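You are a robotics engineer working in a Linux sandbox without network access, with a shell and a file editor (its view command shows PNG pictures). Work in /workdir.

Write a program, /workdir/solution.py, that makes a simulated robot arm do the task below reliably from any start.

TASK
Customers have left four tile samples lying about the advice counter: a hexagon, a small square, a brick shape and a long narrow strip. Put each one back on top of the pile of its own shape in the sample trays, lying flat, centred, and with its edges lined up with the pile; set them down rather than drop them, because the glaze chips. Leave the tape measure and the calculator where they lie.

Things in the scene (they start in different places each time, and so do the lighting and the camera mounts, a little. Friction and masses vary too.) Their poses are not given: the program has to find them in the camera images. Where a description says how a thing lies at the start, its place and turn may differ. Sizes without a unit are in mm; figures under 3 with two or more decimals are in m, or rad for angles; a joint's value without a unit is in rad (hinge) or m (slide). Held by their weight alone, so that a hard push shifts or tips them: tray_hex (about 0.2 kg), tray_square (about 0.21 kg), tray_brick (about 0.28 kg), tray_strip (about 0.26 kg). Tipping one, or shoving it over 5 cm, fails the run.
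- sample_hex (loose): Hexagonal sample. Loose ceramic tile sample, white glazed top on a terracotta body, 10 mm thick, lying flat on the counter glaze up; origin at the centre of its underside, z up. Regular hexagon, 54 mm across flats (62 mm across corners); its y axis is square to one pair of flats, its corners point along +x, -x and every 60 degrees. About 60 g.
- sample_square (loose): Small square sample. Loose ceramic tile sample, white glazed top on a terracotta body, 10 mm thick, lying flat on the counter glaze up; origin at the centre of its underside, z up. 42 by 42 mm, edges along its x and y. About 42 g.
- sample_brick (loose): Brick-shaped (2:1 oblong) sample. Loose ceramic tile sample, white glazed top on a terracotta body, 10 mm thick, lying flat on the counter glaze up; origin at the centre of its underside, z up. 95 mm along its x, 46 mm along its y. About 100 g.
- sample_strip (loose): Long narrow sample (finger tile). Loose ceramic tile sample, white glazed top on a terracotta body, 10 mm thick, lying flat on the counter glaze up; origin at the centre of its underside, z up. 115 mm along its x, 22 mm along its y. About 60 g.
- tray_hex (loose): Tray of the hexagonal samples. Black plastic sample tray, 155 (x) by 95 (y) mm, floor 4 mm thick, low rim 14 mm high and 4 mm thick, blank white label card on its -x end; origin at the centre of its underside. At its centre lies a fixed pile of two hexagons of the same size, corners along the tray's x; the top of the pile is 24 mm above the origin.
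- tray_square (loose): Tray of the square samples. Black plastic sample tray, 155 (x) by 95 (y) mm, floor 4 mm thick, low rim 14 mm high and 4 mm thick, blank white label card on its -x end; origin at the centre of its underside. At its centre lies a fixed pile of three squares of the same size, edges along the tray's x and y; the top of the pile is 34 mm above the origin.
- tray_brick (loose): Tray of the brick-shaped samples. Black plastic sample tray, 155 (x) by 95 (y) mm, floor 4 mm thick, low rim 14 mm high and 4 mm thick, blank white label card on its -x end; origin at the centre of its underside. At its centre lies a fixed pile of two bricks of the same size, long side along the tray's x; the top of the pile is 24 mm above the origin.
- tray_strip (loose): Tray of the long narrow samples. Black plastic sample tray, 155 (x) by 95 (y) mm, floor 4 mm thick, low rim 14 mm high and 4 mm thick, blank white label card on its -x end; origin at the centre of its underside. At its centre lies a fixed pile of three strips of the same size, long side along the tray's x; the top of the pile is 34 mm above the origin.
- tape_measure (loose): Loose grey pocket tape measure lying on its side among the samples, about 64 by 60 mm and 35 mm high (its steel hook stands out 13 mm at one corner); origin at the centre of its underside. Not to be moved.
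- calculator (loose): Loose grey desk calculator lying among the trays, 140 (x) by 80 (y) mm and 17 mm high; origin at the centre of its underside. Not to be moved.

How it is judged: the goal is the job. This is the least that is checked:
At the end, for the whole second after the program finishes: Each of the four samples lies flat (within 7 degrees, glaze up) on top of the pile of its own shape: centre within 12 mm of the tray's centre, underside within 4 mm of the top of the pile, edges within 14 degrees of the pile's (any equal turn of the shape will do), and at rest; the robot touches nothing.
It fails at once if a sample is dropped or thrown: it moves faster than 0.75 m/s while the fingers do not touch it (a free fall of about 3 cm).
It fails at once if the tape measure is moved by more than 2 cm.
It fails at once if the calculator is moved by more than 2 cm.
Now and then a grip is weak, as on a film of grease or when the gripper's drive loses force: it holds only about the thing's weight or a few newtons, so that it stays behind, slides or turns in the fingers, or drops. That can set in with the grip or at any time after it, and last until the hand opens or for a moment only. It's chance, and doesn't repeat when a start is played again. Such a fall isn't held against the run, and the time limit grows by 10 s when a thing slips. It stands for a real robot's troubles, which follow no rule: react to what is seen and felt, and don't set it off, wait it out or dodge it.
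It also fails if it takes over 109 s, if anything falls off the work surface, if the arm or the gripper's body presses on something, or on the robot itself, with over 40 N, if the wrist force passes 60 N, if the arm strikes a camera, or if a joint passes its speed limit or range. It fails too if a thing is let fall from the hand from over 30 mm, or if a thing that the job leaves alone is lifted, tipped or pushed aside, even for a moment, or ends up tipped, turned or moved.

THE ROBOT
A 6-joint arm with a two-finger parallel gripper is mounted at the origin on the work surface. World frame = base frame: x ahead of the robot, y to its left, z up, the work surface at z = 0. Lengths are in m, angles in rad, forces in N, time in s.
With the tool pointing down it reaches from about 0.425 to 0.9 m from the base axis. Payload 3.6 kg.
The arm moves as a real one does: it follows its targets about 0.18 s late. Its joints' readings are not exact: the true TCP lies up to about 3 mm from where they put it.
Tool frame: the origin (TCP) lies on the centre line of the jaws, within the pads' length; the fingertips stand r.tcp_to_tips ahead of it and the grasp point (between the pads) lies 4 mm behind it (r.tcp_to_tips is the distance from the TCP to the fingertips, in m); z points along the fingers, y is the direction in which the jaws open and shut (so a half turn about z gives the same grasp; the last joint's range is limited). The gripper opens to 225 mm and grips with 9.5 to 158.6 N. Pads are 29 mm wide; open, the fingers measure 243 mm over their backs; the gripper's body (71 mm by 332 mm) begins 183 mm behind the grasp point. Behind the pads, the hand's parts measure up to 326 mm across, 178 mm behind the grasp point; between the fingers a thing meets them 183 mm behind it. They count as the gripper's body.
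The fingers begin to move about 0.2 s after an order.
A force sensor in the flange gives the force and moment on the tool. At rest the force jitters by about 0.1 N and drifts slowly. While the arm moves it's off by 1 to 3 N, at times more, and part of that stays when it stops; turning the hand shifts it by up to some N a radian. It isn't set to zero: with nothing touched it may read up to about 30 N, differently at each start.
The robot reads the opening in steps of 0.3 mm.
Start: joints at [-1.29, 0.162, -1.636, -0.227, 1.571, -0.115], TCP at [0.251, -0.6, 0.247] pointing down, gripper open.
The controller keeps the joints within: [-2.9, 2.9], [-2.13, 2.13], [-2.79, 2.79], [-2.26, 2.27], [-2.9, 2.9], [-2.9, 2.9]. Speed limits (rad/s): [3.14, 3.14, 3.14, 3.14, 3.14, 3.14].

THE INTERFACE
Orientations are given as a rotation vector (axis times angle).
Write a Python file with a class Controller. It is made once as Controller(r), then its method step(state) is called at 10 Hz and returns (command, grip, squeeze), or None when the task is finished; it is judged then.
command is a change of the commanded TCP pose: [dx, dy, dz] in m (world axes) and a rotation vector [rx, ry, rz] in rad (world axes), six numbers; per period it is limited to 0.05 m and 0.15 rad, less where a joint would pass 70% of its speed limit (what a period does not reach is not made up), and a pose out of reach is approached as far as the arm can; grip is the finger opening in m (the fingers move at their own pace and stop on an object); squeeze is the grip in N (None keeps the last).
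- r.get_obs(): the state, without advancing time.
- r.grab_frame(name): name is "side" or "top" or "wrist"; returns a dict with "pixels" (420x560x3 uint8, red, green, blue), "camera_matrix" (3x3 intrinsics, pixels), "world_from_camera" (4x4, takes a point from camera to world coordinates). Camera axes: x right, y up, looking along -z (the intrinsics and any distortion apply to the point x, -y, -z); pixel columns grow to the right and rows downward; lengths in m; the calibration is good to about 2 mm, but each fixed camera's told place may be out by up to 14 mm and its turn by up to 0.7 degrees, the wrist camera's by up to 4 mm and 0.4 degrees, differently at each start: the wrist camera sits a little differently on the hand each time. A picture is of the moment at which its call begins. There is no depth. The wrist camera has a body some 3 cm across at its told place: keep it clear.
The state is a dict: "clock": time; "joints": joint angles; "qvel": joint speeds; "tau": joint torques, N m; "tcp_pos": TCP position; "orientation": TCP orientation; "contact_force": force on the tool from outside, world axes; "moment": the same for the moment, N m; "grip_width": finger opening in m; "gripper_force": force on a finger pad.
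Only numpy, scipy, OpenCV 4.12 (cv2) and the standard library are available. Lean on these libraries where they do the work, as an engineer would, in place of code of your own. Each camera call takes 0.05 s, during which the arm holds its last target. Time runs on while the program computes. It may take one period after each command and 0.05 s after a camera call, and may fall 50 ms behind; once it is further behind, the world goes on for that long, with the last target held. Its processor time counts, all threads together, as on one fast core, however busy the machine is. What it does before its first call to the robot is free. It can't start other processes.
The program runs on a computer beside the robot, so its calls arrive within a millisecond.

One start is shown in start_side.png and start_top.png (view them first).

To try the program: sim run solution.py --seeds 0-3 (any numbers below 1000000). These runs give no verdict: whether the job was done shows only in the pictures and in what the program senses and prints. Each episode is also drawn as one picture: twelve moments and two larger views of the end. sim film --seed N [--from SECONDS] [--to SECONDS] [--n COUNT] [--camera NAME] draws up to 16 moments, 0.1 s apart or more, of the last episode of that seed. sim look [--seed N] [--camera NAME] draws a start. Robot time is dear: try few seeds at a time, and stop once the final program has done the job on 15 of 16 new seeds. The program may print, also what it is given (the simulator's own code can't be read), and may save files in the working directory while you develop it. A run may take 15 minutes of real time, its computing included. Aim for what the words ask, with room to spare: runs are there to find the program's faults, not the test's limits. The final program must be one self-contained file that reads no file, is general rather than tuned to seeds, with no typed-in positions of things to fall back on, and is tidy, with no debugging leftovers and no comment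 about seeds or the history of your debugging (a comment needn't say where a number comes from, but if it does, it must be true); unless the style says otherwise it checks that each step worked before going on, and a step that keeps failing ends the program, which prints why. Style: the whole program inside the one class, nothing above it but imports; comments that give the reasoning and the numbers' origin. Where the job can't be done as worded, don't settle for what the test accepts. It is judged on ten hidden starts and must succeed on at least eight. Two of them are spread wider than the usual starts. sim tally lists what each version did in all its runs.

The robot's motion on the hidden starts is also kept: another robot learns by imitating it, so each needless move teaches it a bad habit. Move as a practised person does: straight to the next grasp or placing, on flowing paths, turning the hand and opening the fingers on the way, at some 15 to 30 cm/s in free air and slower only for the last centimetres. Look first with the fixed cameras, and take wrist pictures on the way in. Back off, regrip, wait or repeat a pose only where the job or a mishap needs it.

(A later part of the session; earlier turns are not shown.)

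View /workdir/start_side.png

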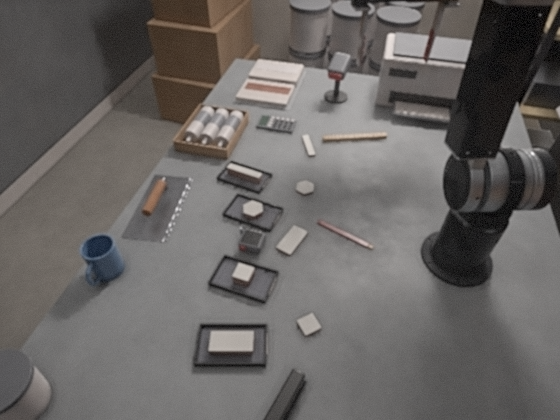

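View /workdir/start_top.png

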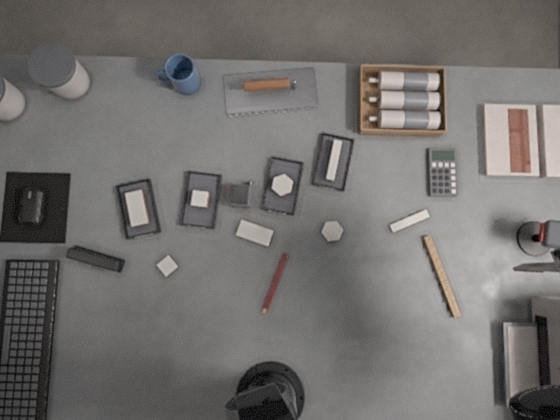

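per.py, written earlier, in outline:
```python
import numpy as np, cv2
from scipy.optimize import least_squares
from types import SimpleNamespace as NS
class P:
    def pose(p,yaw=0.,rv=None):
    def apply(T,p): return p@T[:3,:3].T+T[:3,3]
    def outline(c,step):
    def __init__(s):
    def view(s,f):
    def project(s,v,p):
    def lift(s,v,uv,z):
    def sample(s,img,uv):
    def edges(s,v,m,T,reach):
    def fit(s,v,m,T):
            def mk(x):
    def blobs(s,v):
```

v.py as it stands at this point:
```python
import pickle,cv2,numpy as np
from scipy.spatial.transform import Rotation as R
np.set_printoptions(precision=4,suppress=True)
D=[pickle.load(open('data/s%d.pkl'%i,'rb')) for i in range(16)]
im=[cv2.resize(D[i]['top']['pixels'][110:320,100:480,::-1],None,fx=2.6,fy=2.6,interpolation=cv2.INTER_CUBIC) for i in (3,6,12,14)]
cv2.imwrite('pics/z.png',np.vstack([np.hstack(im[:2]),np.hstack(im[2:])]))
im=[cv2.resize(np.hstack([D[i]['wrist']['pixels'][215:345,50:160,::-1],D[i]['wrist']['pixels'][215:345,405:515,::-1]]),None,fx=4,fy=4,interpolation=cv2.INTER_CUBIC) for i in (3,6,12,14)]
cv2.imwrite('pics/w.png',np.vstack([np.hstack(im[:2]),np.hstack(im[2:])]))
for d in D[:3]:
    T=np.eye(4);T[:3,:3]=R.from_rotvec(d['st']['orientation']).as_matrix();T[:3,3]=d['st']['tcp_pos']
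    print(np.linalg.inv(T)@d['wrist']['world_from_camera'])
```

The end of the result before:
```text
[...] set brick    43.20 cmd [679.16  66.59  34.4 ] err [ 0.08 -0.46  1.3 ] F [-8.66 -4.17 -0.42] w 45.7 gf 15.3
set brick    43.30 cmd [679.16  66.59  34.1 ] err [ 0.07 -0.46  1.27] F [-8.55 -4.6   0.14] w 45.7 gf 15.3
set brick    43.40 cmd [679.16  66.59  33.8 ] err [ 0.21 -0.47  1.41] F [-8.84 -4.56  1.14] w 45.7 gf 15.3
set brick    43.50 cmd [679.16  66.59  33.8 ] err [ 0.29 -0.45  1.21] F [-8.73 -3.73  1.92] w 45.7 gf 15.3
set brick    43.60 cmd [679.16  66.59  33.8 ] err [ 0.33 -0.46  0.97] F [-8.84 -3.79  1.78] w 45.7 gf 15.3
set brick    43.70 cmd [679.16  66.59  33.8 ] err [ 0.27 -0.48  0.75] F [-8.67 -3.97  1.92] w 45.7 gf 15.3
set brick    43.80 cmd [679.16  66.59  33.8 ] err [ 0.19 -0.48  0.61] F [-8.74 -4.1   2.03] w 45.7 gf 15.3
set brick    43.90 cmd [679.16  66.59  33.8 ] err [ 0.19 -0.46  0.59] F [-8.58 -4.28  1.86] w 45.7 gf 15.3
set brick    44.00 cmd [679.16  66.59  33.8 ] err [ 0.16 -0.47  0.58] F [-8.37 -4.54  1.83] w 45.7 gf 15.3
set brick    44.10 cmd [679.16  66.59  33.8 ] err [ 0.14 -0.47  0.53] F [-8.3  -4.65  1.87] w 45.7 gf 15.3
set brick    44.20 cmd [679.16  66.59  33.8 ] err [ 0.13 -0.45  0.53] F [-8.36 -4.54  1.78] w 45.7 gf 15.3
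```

```bash
cd /workdir; cat > a2.py <<'E'
import pickle,glob,numpy as np,cv2
log,fr,obj=pickle.load(open('data/e1_3664.pkl','rb'))
ims=[]
for tag,st,f in fr[1:]:
    im=f['pixels'][...,::-1].copy();cv2.putText(im,'%s %.1f z%.0f'%(tag,st['clock'],st['tcp_pos'][2]*1e3),(5,400),0,.8,(0,255,255),2);ims.append(im)
print(len(ims))
sel=[ims[i] for i in (4,6,8,9,12,14,16,18,20,22,23,24,25,27,29,31)]
cv2.imwrite('pics/w.png',np.vstack([np.hstack(sel[i*4:i*4+4]) for i in range(4)]))
sel=ims[-16:]
cv2.imwrite('pics/z.png',np.vstack([np.hstack(sel[i*4:i*4+4]) for i in range(4)]))
p=None
for tag,st,q,g in log:
    c=(tag,round(st['gripper_force']),round(st['grip_width']*1e3))
    if c!=p and 'brick' in tag and st['clock']>34: print(st['clock'],c)
    p=c
E
python3 a2.py
```

View /workdir/pics/w.png

View /workdir/pics/z.png

```text
71
34.4 ('touch brick', 1, 68)
34.5 ('touch brick', 0, 68)
34.8 ('close brick', 0, 68)
35.15 ('close brick', 0, 60)
35.25 ('close brick', 0, 47)
35.35 ('close brick', 30, 45)
35.55 ('close brick', 17, 46)
35.65 ('close brick', 15, 46)
36.05 ('lift brick', 15, 46)
37.05 ('carry brick', 15, 46)
41.6 ('set brick', 15, 46)
44.3 ('open brick', 15, 46)
44.65 ('open brick', 0, 54)
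44.75 ('open brick', 0, 65)
44.85 ('open brick', 0, 68)
45.15 ('up brick', 0, 68)
```

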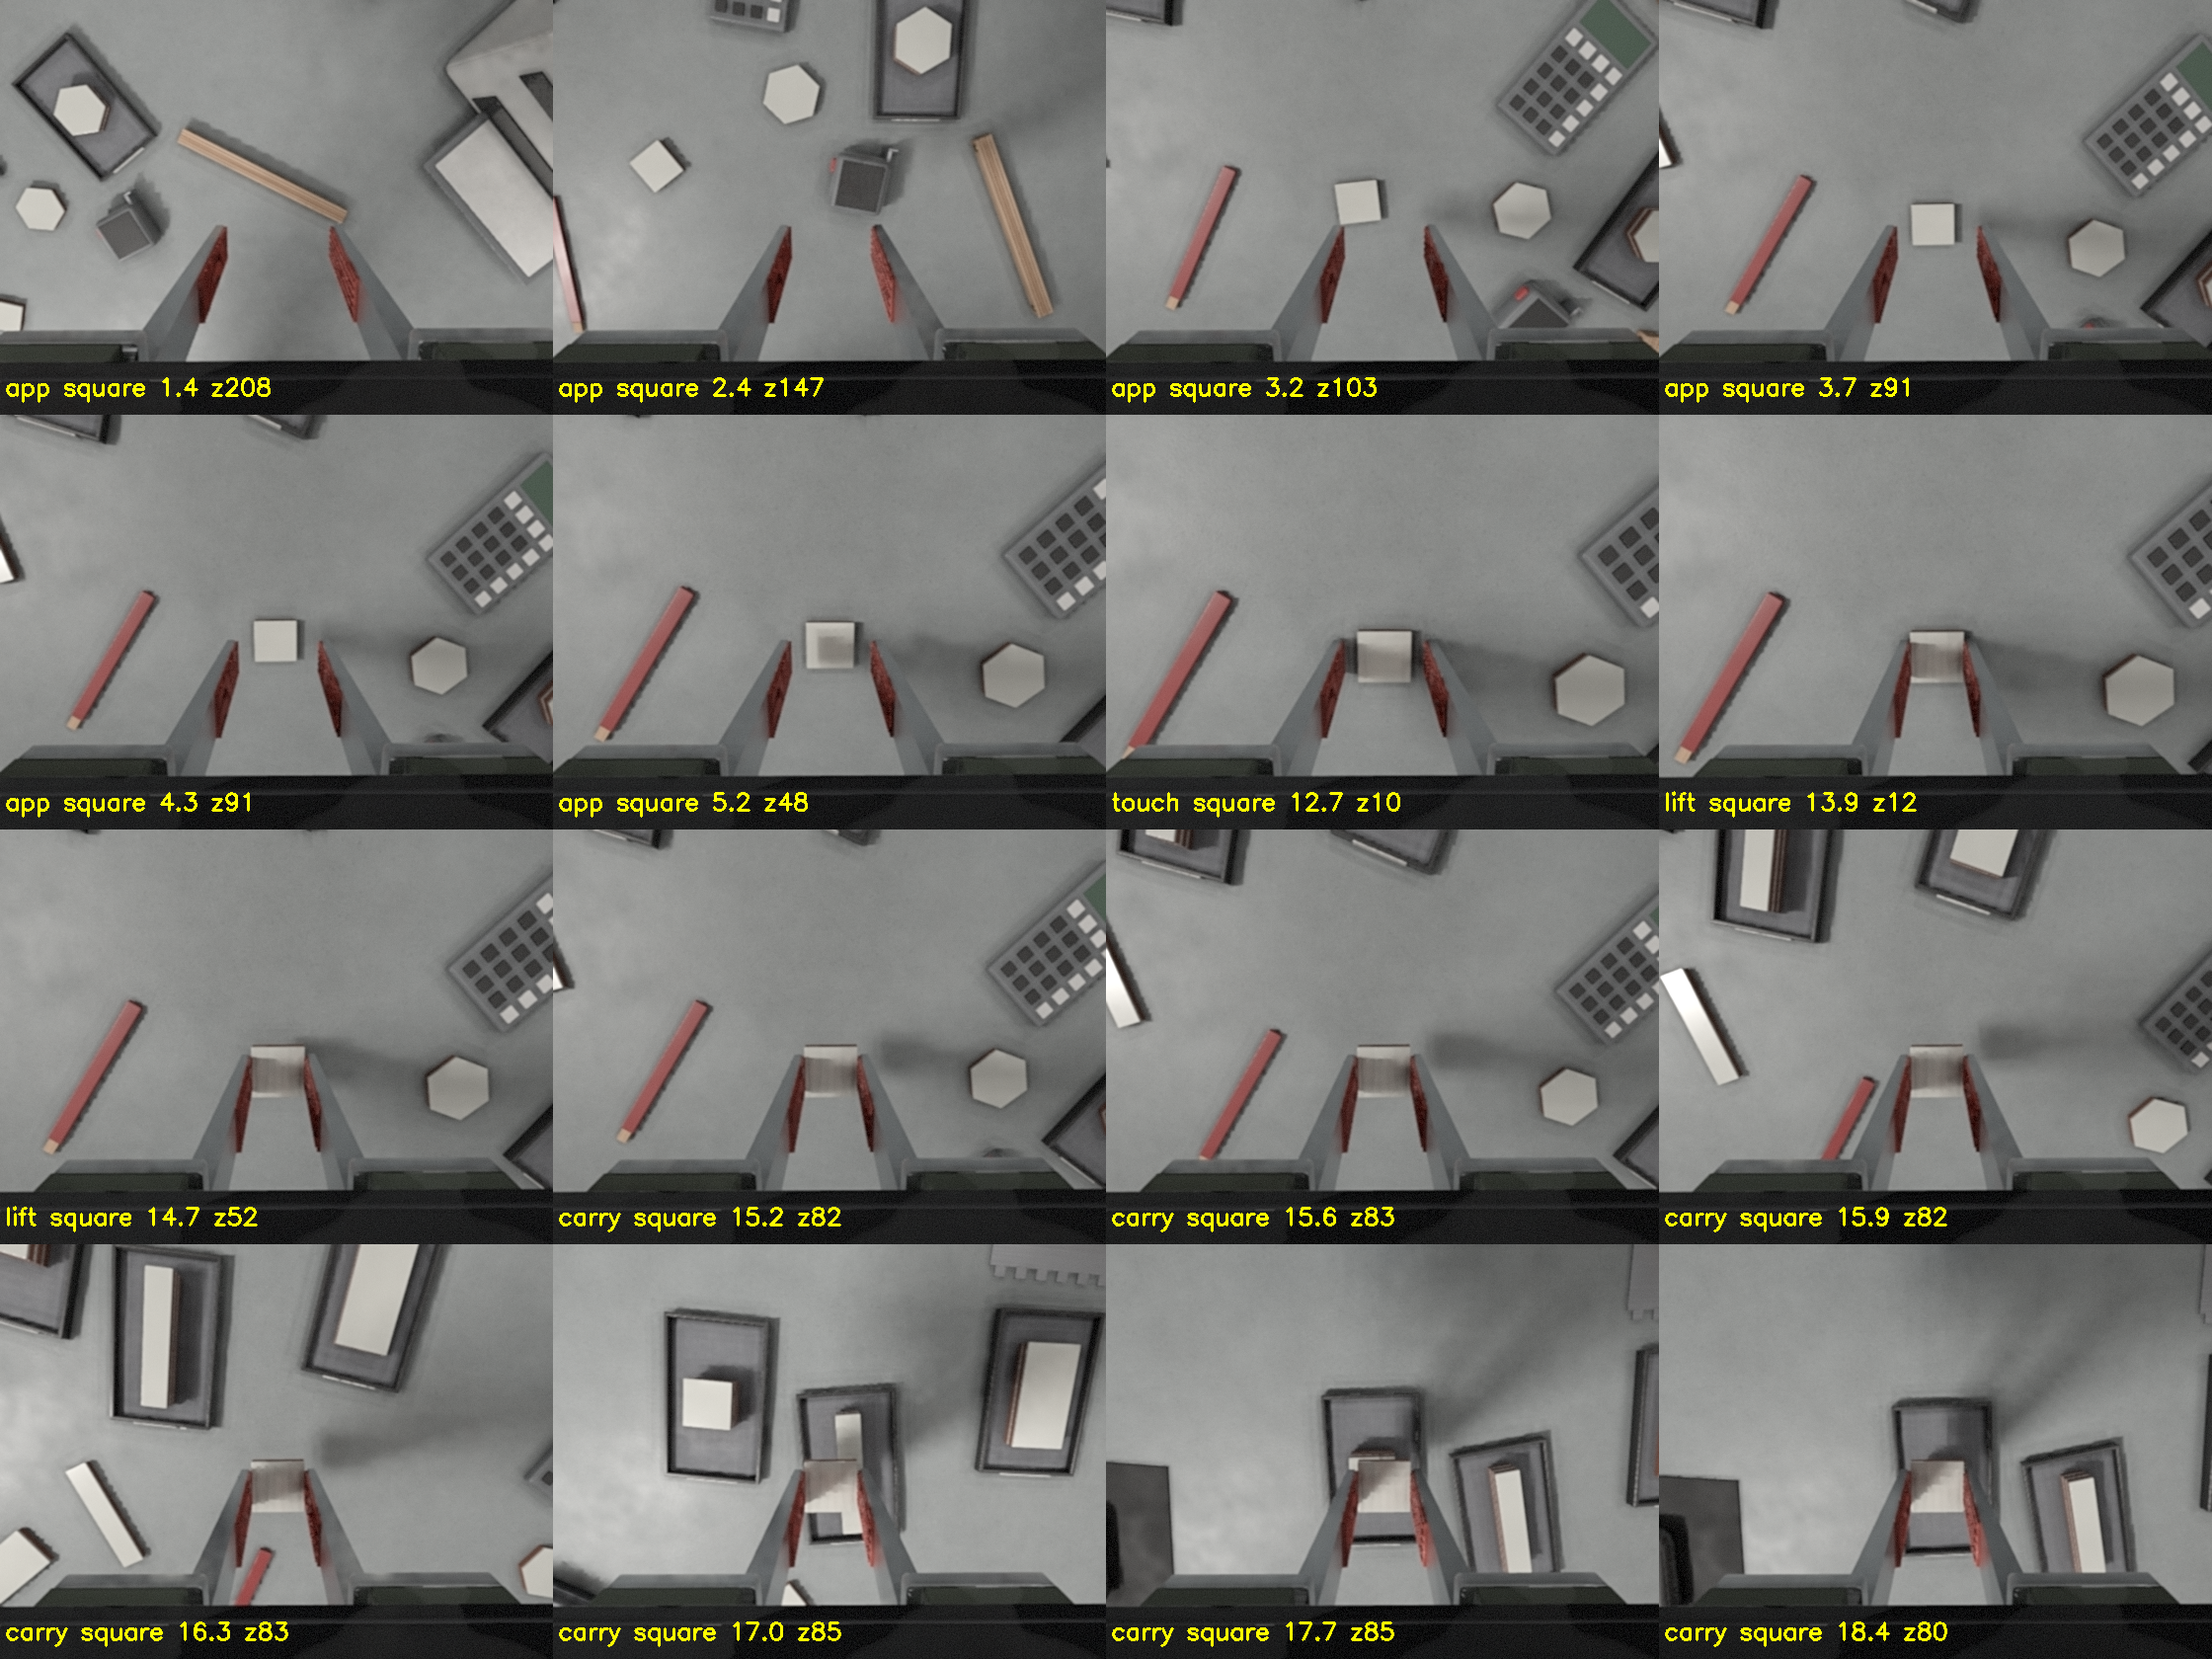

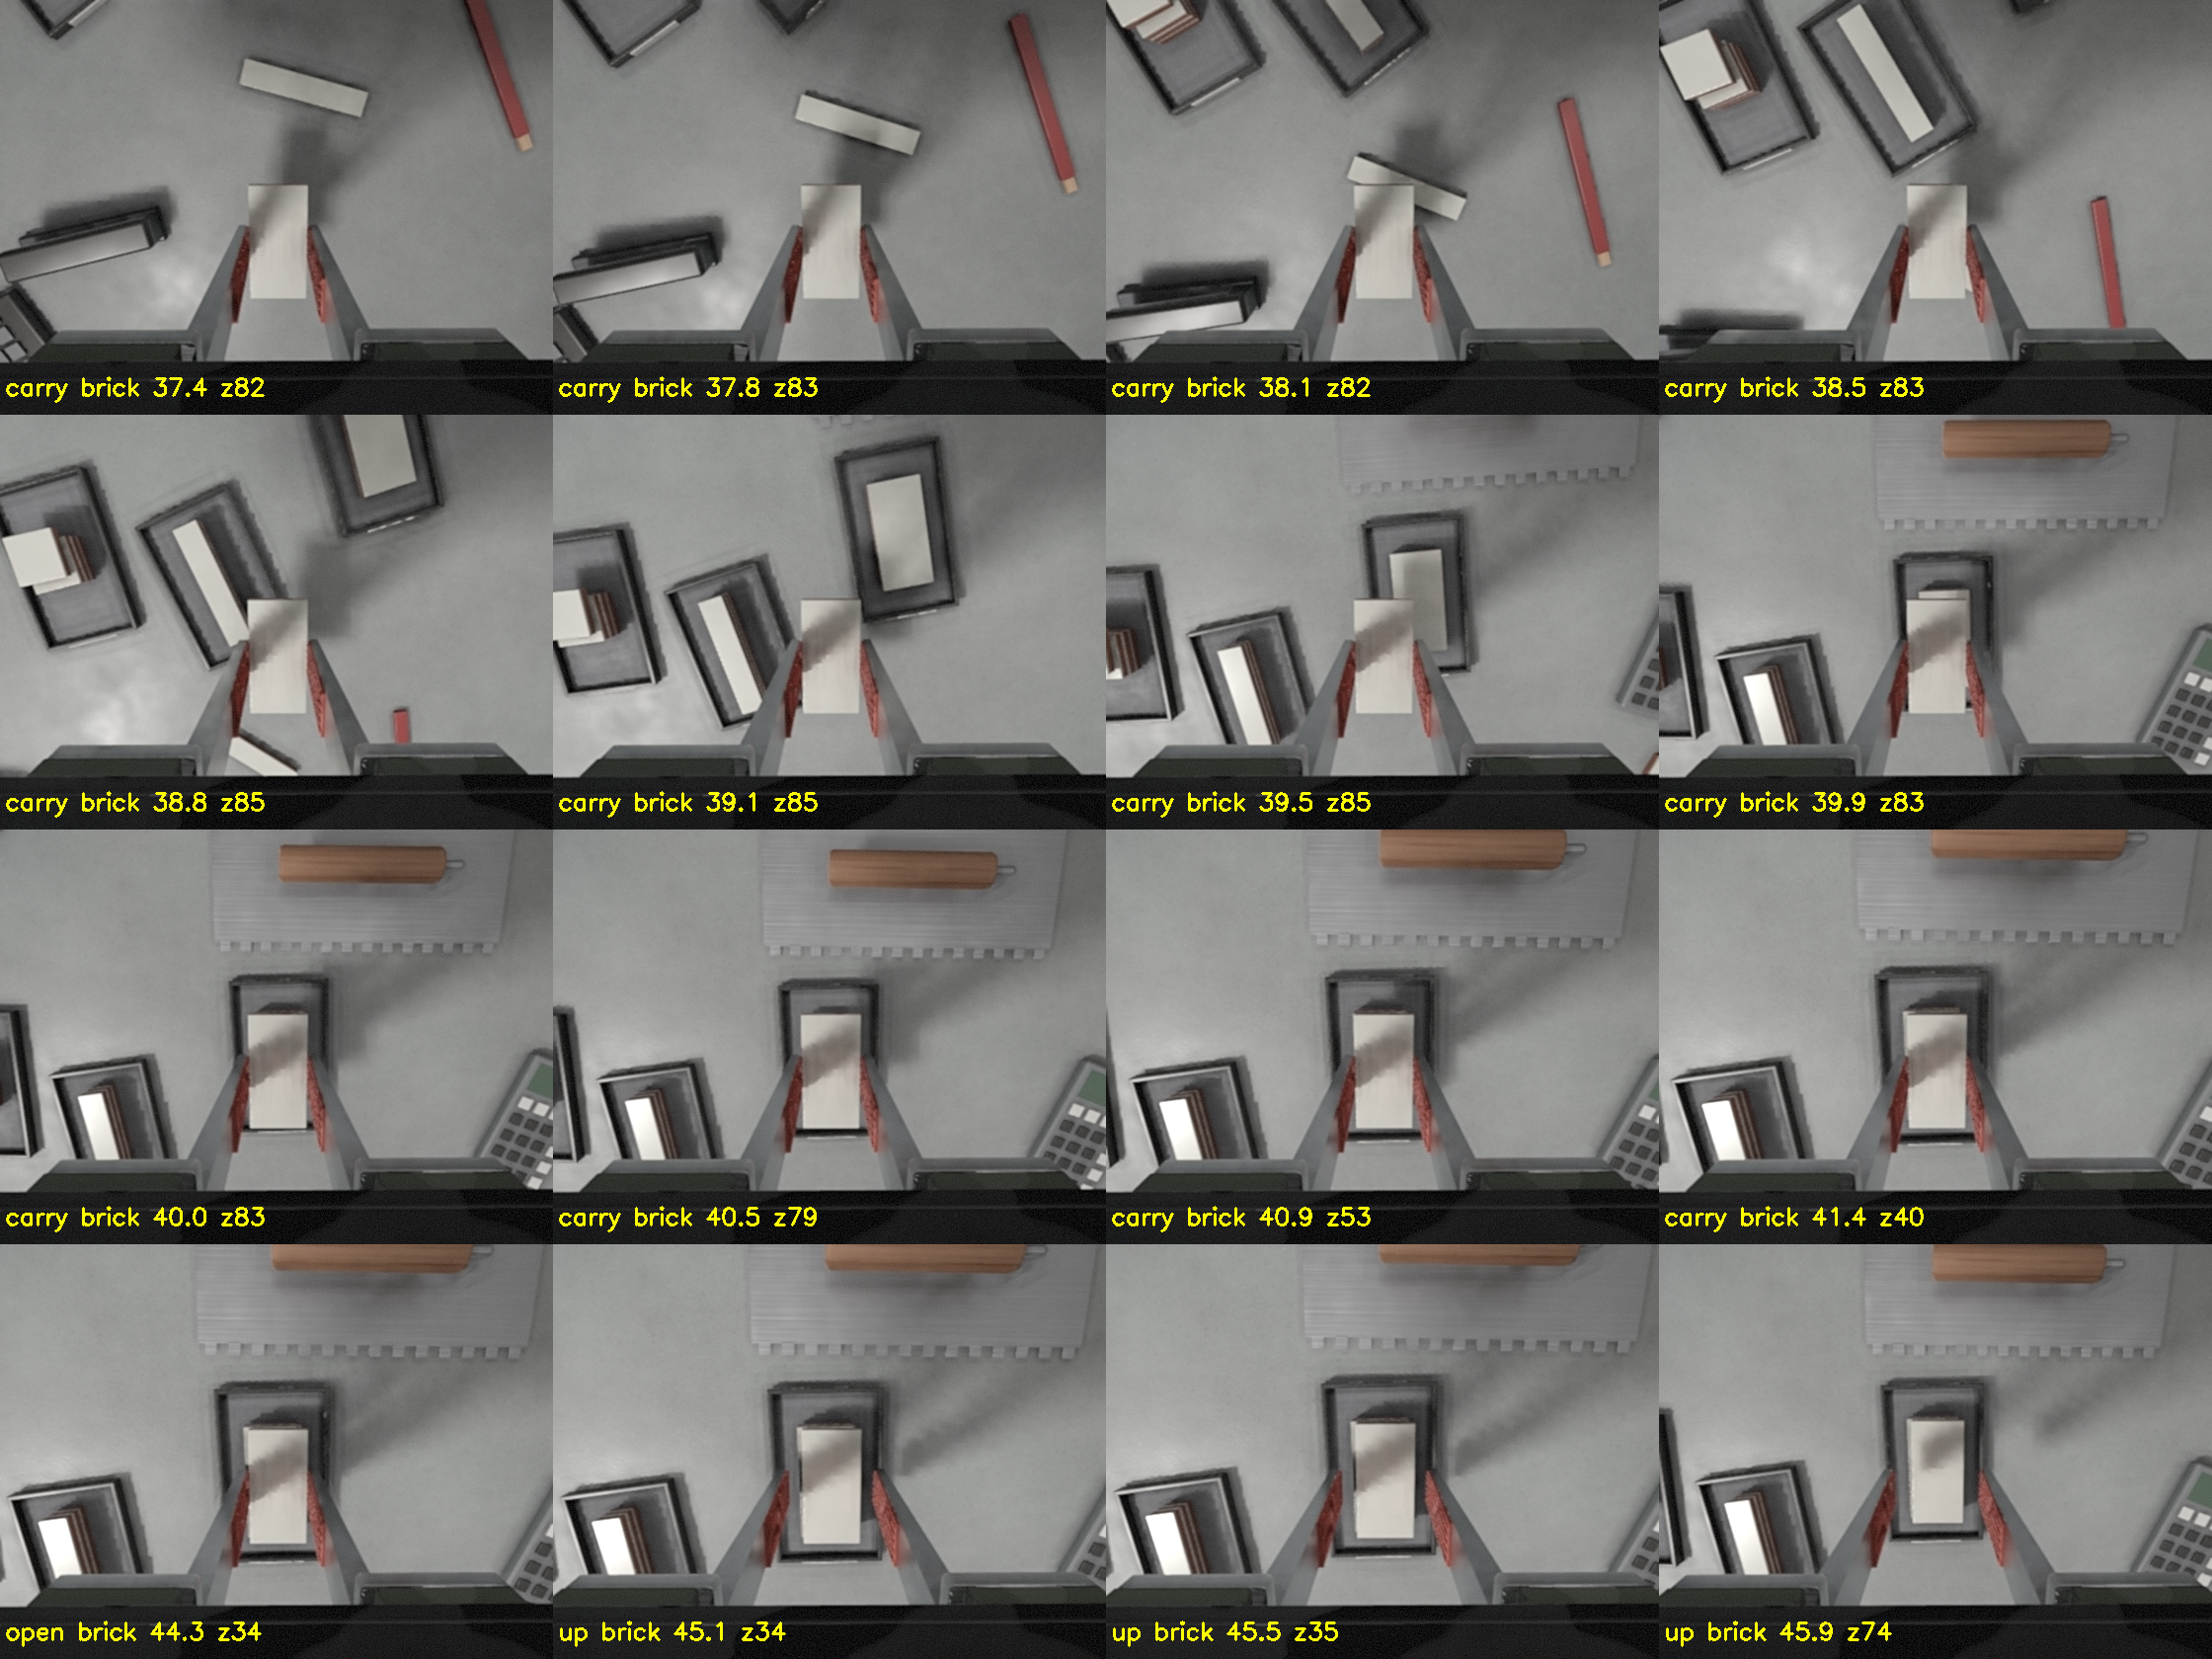

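```bash
cd /workdir; cat > a3.py <<'E'
import pickle,glob,numpy as np,cv2,sys
from per import *
np.set_printoptions(precision=2,suppress=True,linewidth=200)
s=P()
def toolT(st): return s.pose(st['tcp_pos'],rv=st['orientation'])
def pads(f,st,zt=.008,th=.003):
    M=np.linalg.inv(toolT(st))@f['world_from_camera']
    p=f['pixels'].astype(np.float32)
    red=cv2.GaussianBlur((p[...,0]-p[...,1])/(p[...,0]+p[...,1]+10),(0,0),.7)*200
    h=st['grip_width']/2;pts=[];nr=[]
    for sd in(-1,1):
        for x in np.linspace(-.01,.01,10):pts.append([x,sd*h,zt]);nr.append([0,0,1])
        for z in np.linspace(-.085,-.002,20):
            pts.append([-.0145,sd*h,z]);nr.append([-1,0,0]);pts.append([.0145,sd*(h+th),z]);nr.append([1,0,0])
    pts=np.array(pts);nr=np.array(nr,float)
    tan=np.where(nr[:,2:]>0,[1,0,0],[0,0,1])
    def vw(x):
        C=s.pose(M[:3,3]+x[:3],rv=x[3:]);C[:3,:3]=C[:3,:3]@M[:3,:3]
        T=C@np.diag([1,-1,-1,1.]);return NS(P=f['camera_matrix']@np.linalg.inv(T)[:3],C=C)
    x=np.zeros(6)
    for reach in(9,4,2.5):
        v=vw(x);uv=s.project(v,pts);t=s.project(v,pts+.001*tan)-uv
        n=np.c_[-t[:,1],t[:,0]];n/=np.linalg.norm(n,axis=1)[:,None];n*=np.sign(np.sum(n*(s.project(v,pts+.001*nr)-uv),1))[:,None]
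        o=np.arange(-reach-1.5,reach+1.6,.5);pr=s.sample(red,uv[:,None]+o[None,:,None]*n[:,None]);d=pr[:,:-4]-pr[:,4:];o=o[2:-2]
        k=np.argmax(d[:,1:-1],1)+1;i=np.arange(len(k));a,b,c=d[i,k-1],d[i,k],d[i,k+1]
        e=uv+n*(o[k]+.5*np.clip(.5*(c-a)/np.maximum(2*b-a-c,1e-3),-1,1))[:,None]
        r=least_squares(lambda x:np.r_[np.sum((s.project(vw(x),pts)-e)*n,1),x[:3]/.003,x[3:]/.002],x,loss='soft_l1',f_scale=.5,x_scale=[.001]*3+[.003]*3);x=r.x
    res=r.fun[:-6]
    return x,np.linalg.inv(M)@vw(x).C,[res[nr[:,2]>0].mean(),res[nr[:,0]<0].mean(),res[nr[:,0]>0].mean(),res.std()]
if __name__=='__main__':
  X=[]
  for i in range(16):
    d=pickle.load(open('data/s%d.pkl'%i,'rb'));x,_,r=pads(d['wrist'],d['st']);print(x*1e3,np.array(r));X.append(x)
  print(np.mean(X,0)*1e3,np.std(X,0)*1e3)
  for fn in sorted(glob.glob('data/e1_*')):
    log,fr,obj=pickle.load(open(fn,'rb'))
    M=np.linalg.inv(toolT(fr[1][1]))@fr[1][2]['world_from_camera']
    x,C,_=pads(fr[1][2],fr[1][1]);print(fn,'pad',x*1e3)
    obs=[];init={};moved=set()
    for tag,st,f in fr[1:]:
        if tag.startswith('close'):moved.add(tag.split()[1])
        v=s.view(f)
        for _,k,bx,by,a in s.blobs(v):
            for j in(0,1):
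                T0=obj[k][j]
                if k in moved or np.hypot(bx-T0[0,3],by-T0[1,3])>.035:continue
                T,sc,_=s.fit(v,s.m[k],s.pose([bx,by,T0[2,3]],a))
                if sc<.6:continue
                e=s.edges(v,s.m[k],T,2);init.setdefault((k,j),T)
                Ti=init[(k,j)];per=2*np.pi/s.SHAPES[k][2];dy=np.arctan2(T[1,0],T[0,0])-np.arctan2(Ti[1,0],Ti[0,0])
                T=T@s.pose([0,0,0],-np.round(dy/per)*per);e=s.edges(v,s.m[k],T,2)
                obs.append(((k,j),f,e,T,st,sc))
    keys=list(init)
    def res(y,split=False):
        out=[]
        Cm=s.pose(M[:3,3]+y[:3],rv=y[3:6]);Cm[:3,:3]=Cm[:3,:3]@M[:3,:3];Cc=np.linalg.inv(M)@Cm
        for key,f,e,T,st,sc in obs:
            i=keys.index(key);d=y[9+3*i:12+3*i];U=init[key]@s.pose([0,0,0],d[2]);U[:2,3]+=d[:2]
            Tc=f['world_from_camera']@Cc@np.diag([1,-1,-1,1.]);K=f['camera_matrix']
            pc=s.apply(np.linalg.inv(Tc)@U,s.m[key[0]].pts);q=pc[:,:2]/pc[:,2:]
            uv=q*(1+y[7]*np.sum(q*q,1)[:,None])*K[0,0]*(1+y[6])+K[:2,2]
            out.append((np.sum((uv-e.uv)*e.n,1)+y[8])[e.ok])
        return np.concatenate(out)
    y0=np.zeros(9+3*len(keys))
    for free in([],[0,1,2,3,4,5,8],[0,1,2,3,4,5,6,8],[0,1,2,3,4,5,6,7,8]):
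        idx=free+list(range(9,len(y0)))
        def g(z):
            y=y0.copy();y[idx]=z;return res(y)
        r=least_squares(g,y0[idx],loss='soft_l1',f_scale=.5,x_scale='jac');y=y0.copy();y[idx]=r.x
        print(len(obs),'rms %.2f'%r.fun.std(),y[:9]*1e3)
E
python3 a3.py
```

```text
[ 0.5  -1.31  5.04 -0.22  0.43  0.39] [0.03 3.   1.32 1.21]
[-0.15  1.87  3.74  0.05  0.03 -0.36] [0.01 2.86 1.09 1.2 ]
[ 0.67 -1.68  2.39  1.61  0.07 -3.18] [0.02 2.95 1.06 1.22]
[-2.02 -0.34  5.3  -0.39  0.01  1.4 ] [0.02 2.92 1.35 1.26]
[-2.59 -1.17  0.41  0.61 -0.   -0.73] [-0.13  2.4   0.97  1.3 ]
[-4.69 -1.22  2.23  3.34  0.29 -3.59] [0.01 3.04 1.61 1.26]
[-1.38 -1.98  6.35  1.6  -0.1  -3.05] [-0.07  2.8   1.07  1.23]
[-1.25 -0.14  4.58 -0.29 -0.16  0.96] [0.02 2.98 1.2  1.24]
[ -0.75  -0.78   4.35   2.18   0.04 -10.6 ] [0.01 2.91 1.35 1.25]
[-1.92 -2.94  4.12  0.76 -0.24 -3.29] [0.01 2.75 1.06 1.31]
[ 0.71  1.58  1.9   0.55  0.12 -5.13] [0.01 2.84 1.02 1.18]
[ 1.32 -2.67  2.4   4.29  0.09 -5.4 ] [-0.08  2.86  1.37  1.3 ]
[-3.53 -0.13  6.33  0.97 -0.09 -4.93] [-0.02  2.5   1.41  1.18]
[-2.38 -3.18  4.77  1.96 -0.16 -3.19] [-0.01  2.9   1.06  1.23]
[-0.95 -0.96  3.49  0.04 -0.11  0.41] [0.02 2.36 1.23 1.05]
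[-2.6   3.41  5.68  0.38  0.11 -1.37] [0.01 2.09 1.   0.91]
[-1.31 -0.73  3.94  1.09  0.02 -2.6 ] [1.61 1.73 1.65 1.3  0.17 2.99]
data/e1_3390.pkl pad [-0.16  1.86  3.77  0.06  0.04 -0.36]
47 rms 1.03 [0. 0. 0. 0. 0. 0. 0. 0. 0.]
47 rms 0.24 [ -2.11   3.34  -1.77  -0.56   3.44  12.9    0.     0.   488.73]
47 rms 0.24 [ -2.     3.37  -2.23  -0.48   3.39  12.94   1.33   0.   490.11]
47 rms 0.23 [ -2.03   3.36  -2.47  -0.51   3.59  12.8    1.55   1.97 489.59]
data/e1_3664.pkl pad [ 0.52 -1.32  5.05 -0.29  0.41  0.47]
73 rms 1.02 [0. 0. 0. 0. 0. 0. 0. 0. 0.]
73 rms 0.40 [ -0.98  -1.31  -1.09  -5.76   1.53  13.51   0.     0.   445.04]
73 rms 0.40 [ -0.94  -1.29  -2.36  -5.54   1.83  13.55   3.57   0.   446.81]
73 rms 0.39 [ -0.92  -1.17  -2.22  -5.23   1.59  13.63   2.32   3.74 439.58]
```

```bash
cd /workdir; python3 - <<'E'
import pickle,glob,numpy as np
np.set_printoptions(precision=2,suppress=True,linewidth=200)
for f in sorted(glob.glob('data/e1_*')):
    log,fr,obj=pickle.load(open(f,'rb'));print(f)
    for i,(tag,st,q,g) in enumerate(log[:-22]):
        if tag=='touch brick' and log[i+22][0]!=tag and log[i+8][0]==tag: print('%.2f cmd %.2f read %.2f'%(st['clock'],q[2]*1e3,st['tcp_pos'][2]*1e3),st['contact_force']-log[i-25][1]['contact_force'])
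E
sed -i 's|red=cv2.GaussianBlur.*|red=cv2.GaussianBlur((p[...,0]-p[...,1]),(0,0),.7)|' a3.py; python3 a3.py
```

```text
data/e1_3390.pkl
9.30 cmd 6.72 read 7.55 [ 0.21 -0.11  0.53]
9.40 cmd 6.60 read 7.43 [ 0.04 -0.13 -0.02]
9.50 cmd 6.48 read 7.34 [-0.04 -0.09 -0.06]
9.60 cmd 6.36 read 7.20 [0.   0.07 0.26]
9.70 cmd 6.24 read 7.10 [0.14 0.   0.24]
9.80 cmd 6.12 read 6.97 [-0.11  0.04  0.63]
9.90 cmd 6.00 read 6.85 [-0.25 -0.04  0.15]
10.00 cmd 5.88 read 6.72 [ 0.04 -0.01 -0.27]
10.10 cmd 6.88 read 6.63 [-2.96  2.25  6.89]
10.20 cmd 6.88 read 6.61 [-4.66  3.52 11.19]
10.30 cmd 6.88 read 6.66 [-4.63  3.51 10.7 ]
10.40 cmd 6.88 read 6.62 [-4.65  3.7  11.02]
10.50 cmd 6.88 read 6.63 [-4.86  3.35 10.85]
10.60 cmd 6.88 read 6.65 [-4.62  3.39 10.89]
data/e1_3664.pkl
32.60 cmd 6.84 read 7.65 [-0.04 -0.1   0.09]
32.70 cmd 6.72 read 7.52 [ 0.16 -0.14  0.32]
32.80 cmd 6.60 read 7.40 [-0.09 -0.2   0.16]
32.90 cmd 6.48 read 7.31 [-0.34 -0.16  0.25]
33.00 cmd 6.36 read 7.16 [-0.4  -0.26  0.54]
33.10 cmd 6.24 read 7.04 [-0.41  0.21  0.35]
33.20 cmd 6.12 read 6.92 [-0.1  -0.35  0.29]
33.30 cmd 6.00 read 6.81 [-0.06 -0.06  0.24]
33.40 cmd 7.00 read 6.72 [-1.98 -1.23  4.74]
33.50 cmd 7.00 read 6.70 [-3.64 -2.32  9.14]
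33.60 cmd 7.00 read 6.70 [-3.46 -2.48  8.73]
33.70 cmd 7.00 read 6.70 [-3.63 -2.46  9.09]
33.80 cmd 7.00 read 6.70 [-3.61 -2.39  8.99]
33.90 cmd 7.00 read 6.71 [-3.65 -2.25  9.1 ]
[ 0.35 -1.2   3.86 -0.07  0.22  0.22] [0.06 2.53 0.81 1.06]
[-0.25  1.78  2.91 -0.12  0.1  -0.11] [0.03 2.33 0.79 0.98]
[ 0.77 -1.72  1.6   1.9   0.09 -5.71] [0.04 2.15 0.97 0.91]
[-1.91 -0.18  4.35  0.44  0.11 -0.55] [0.05 2.66 0.84 1.1 ]
[-2.21 -1.27 -0.47 -0.18 -0.08  0.56] [-0.01  2.64  0.8   1.13]
[-4.8  -1.66  1.36  1.92  0.1  -3.33] [0.03 2.68 0.96 1.11]
[-1.22 -2.02  5.56  0.53  0.06 -0.4 ] [0.02 2.74 0.83 1.15]
[-1.42  0.07  3.73  0.3   0.07 -0.28] [0.01 2.42 0.81 1.03]
[-0.97 -0.29  3.49  1.43  0.16 -4.55] [0.03 2.73 0.97 1.12]
[-2.51 -2.63  3.09  1.02 -0.21 -1.88] [0.06 2.16 0.86 0.99]
[ 0.23  1.9   0.65  0.34  0.1  -1.42] [0.08 2.39 0.86 1.02]
[ 1.48 -1.58  1.52  6.61  0.43 -1.53] [0.02 2.85 1.06 1.16]
[-3.72  0.18  4.82  0.52 -0.13 -1.06] [0.03 2.02 0.8  0.87]
[-2.26 -3.48  3.78  1.66 -0.15 -5.37] [0.03 2.16 0.92 0.95]
[-0.84 -0.89  2.97  0.56 -0.2  -1.03] [0.01 1.95 0.83 0.85]
[-2.36  3.29  4.96  0.36  0.03 -2.37] [0.17 1.91 0.81 0.87]
[-1.35 -0.61  3.01  1.08  0.04 -1.8 ] [1.61 1.72 1.62 1.58 0.16 1.9 ]
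data/e1_3390.pkl pad [-0.26  1.75  2.92 -0.15  0.12 -0.09]
47 rms 1.03 [0. 0. 0. 0. 0. 0. 0. 0. 0.]
47 rms 0.24 [ -2.11   3.34  -1.77  -0.56   3.44  12.9    0.     0.   488.73]
47 rms 0.24 [ -2.     3.37  -2.23  -0.48   3.39  12.94   1.33   0.   490.11]
47 rms 0.23 [ -2.03   3.36  -2.47  -0.51   3.59  12.8    1.55   1.97 489.59]
data/e1_3664.pkl pad [ 0.3  -1.22  4.01 -0.18  0.26  0.35]
73 rms 1.02 [0. 0. 0. 0. 0. 0. 0. 0. 0.]
73 rms 0.40 [ -0.98  -1.31  -1.09  -5.76   1.53  13.51   0.     0.   445.04]
73 rms 0.40 [ -0.94  -1.29  -2.36  -5.54   1.83  13.55   3.57   0.   446.81]
73 rms 0.39 [ -0.92  -1.17  -2.22  -5.23   1.59  13.63   2.32   3.74 439.58]
```

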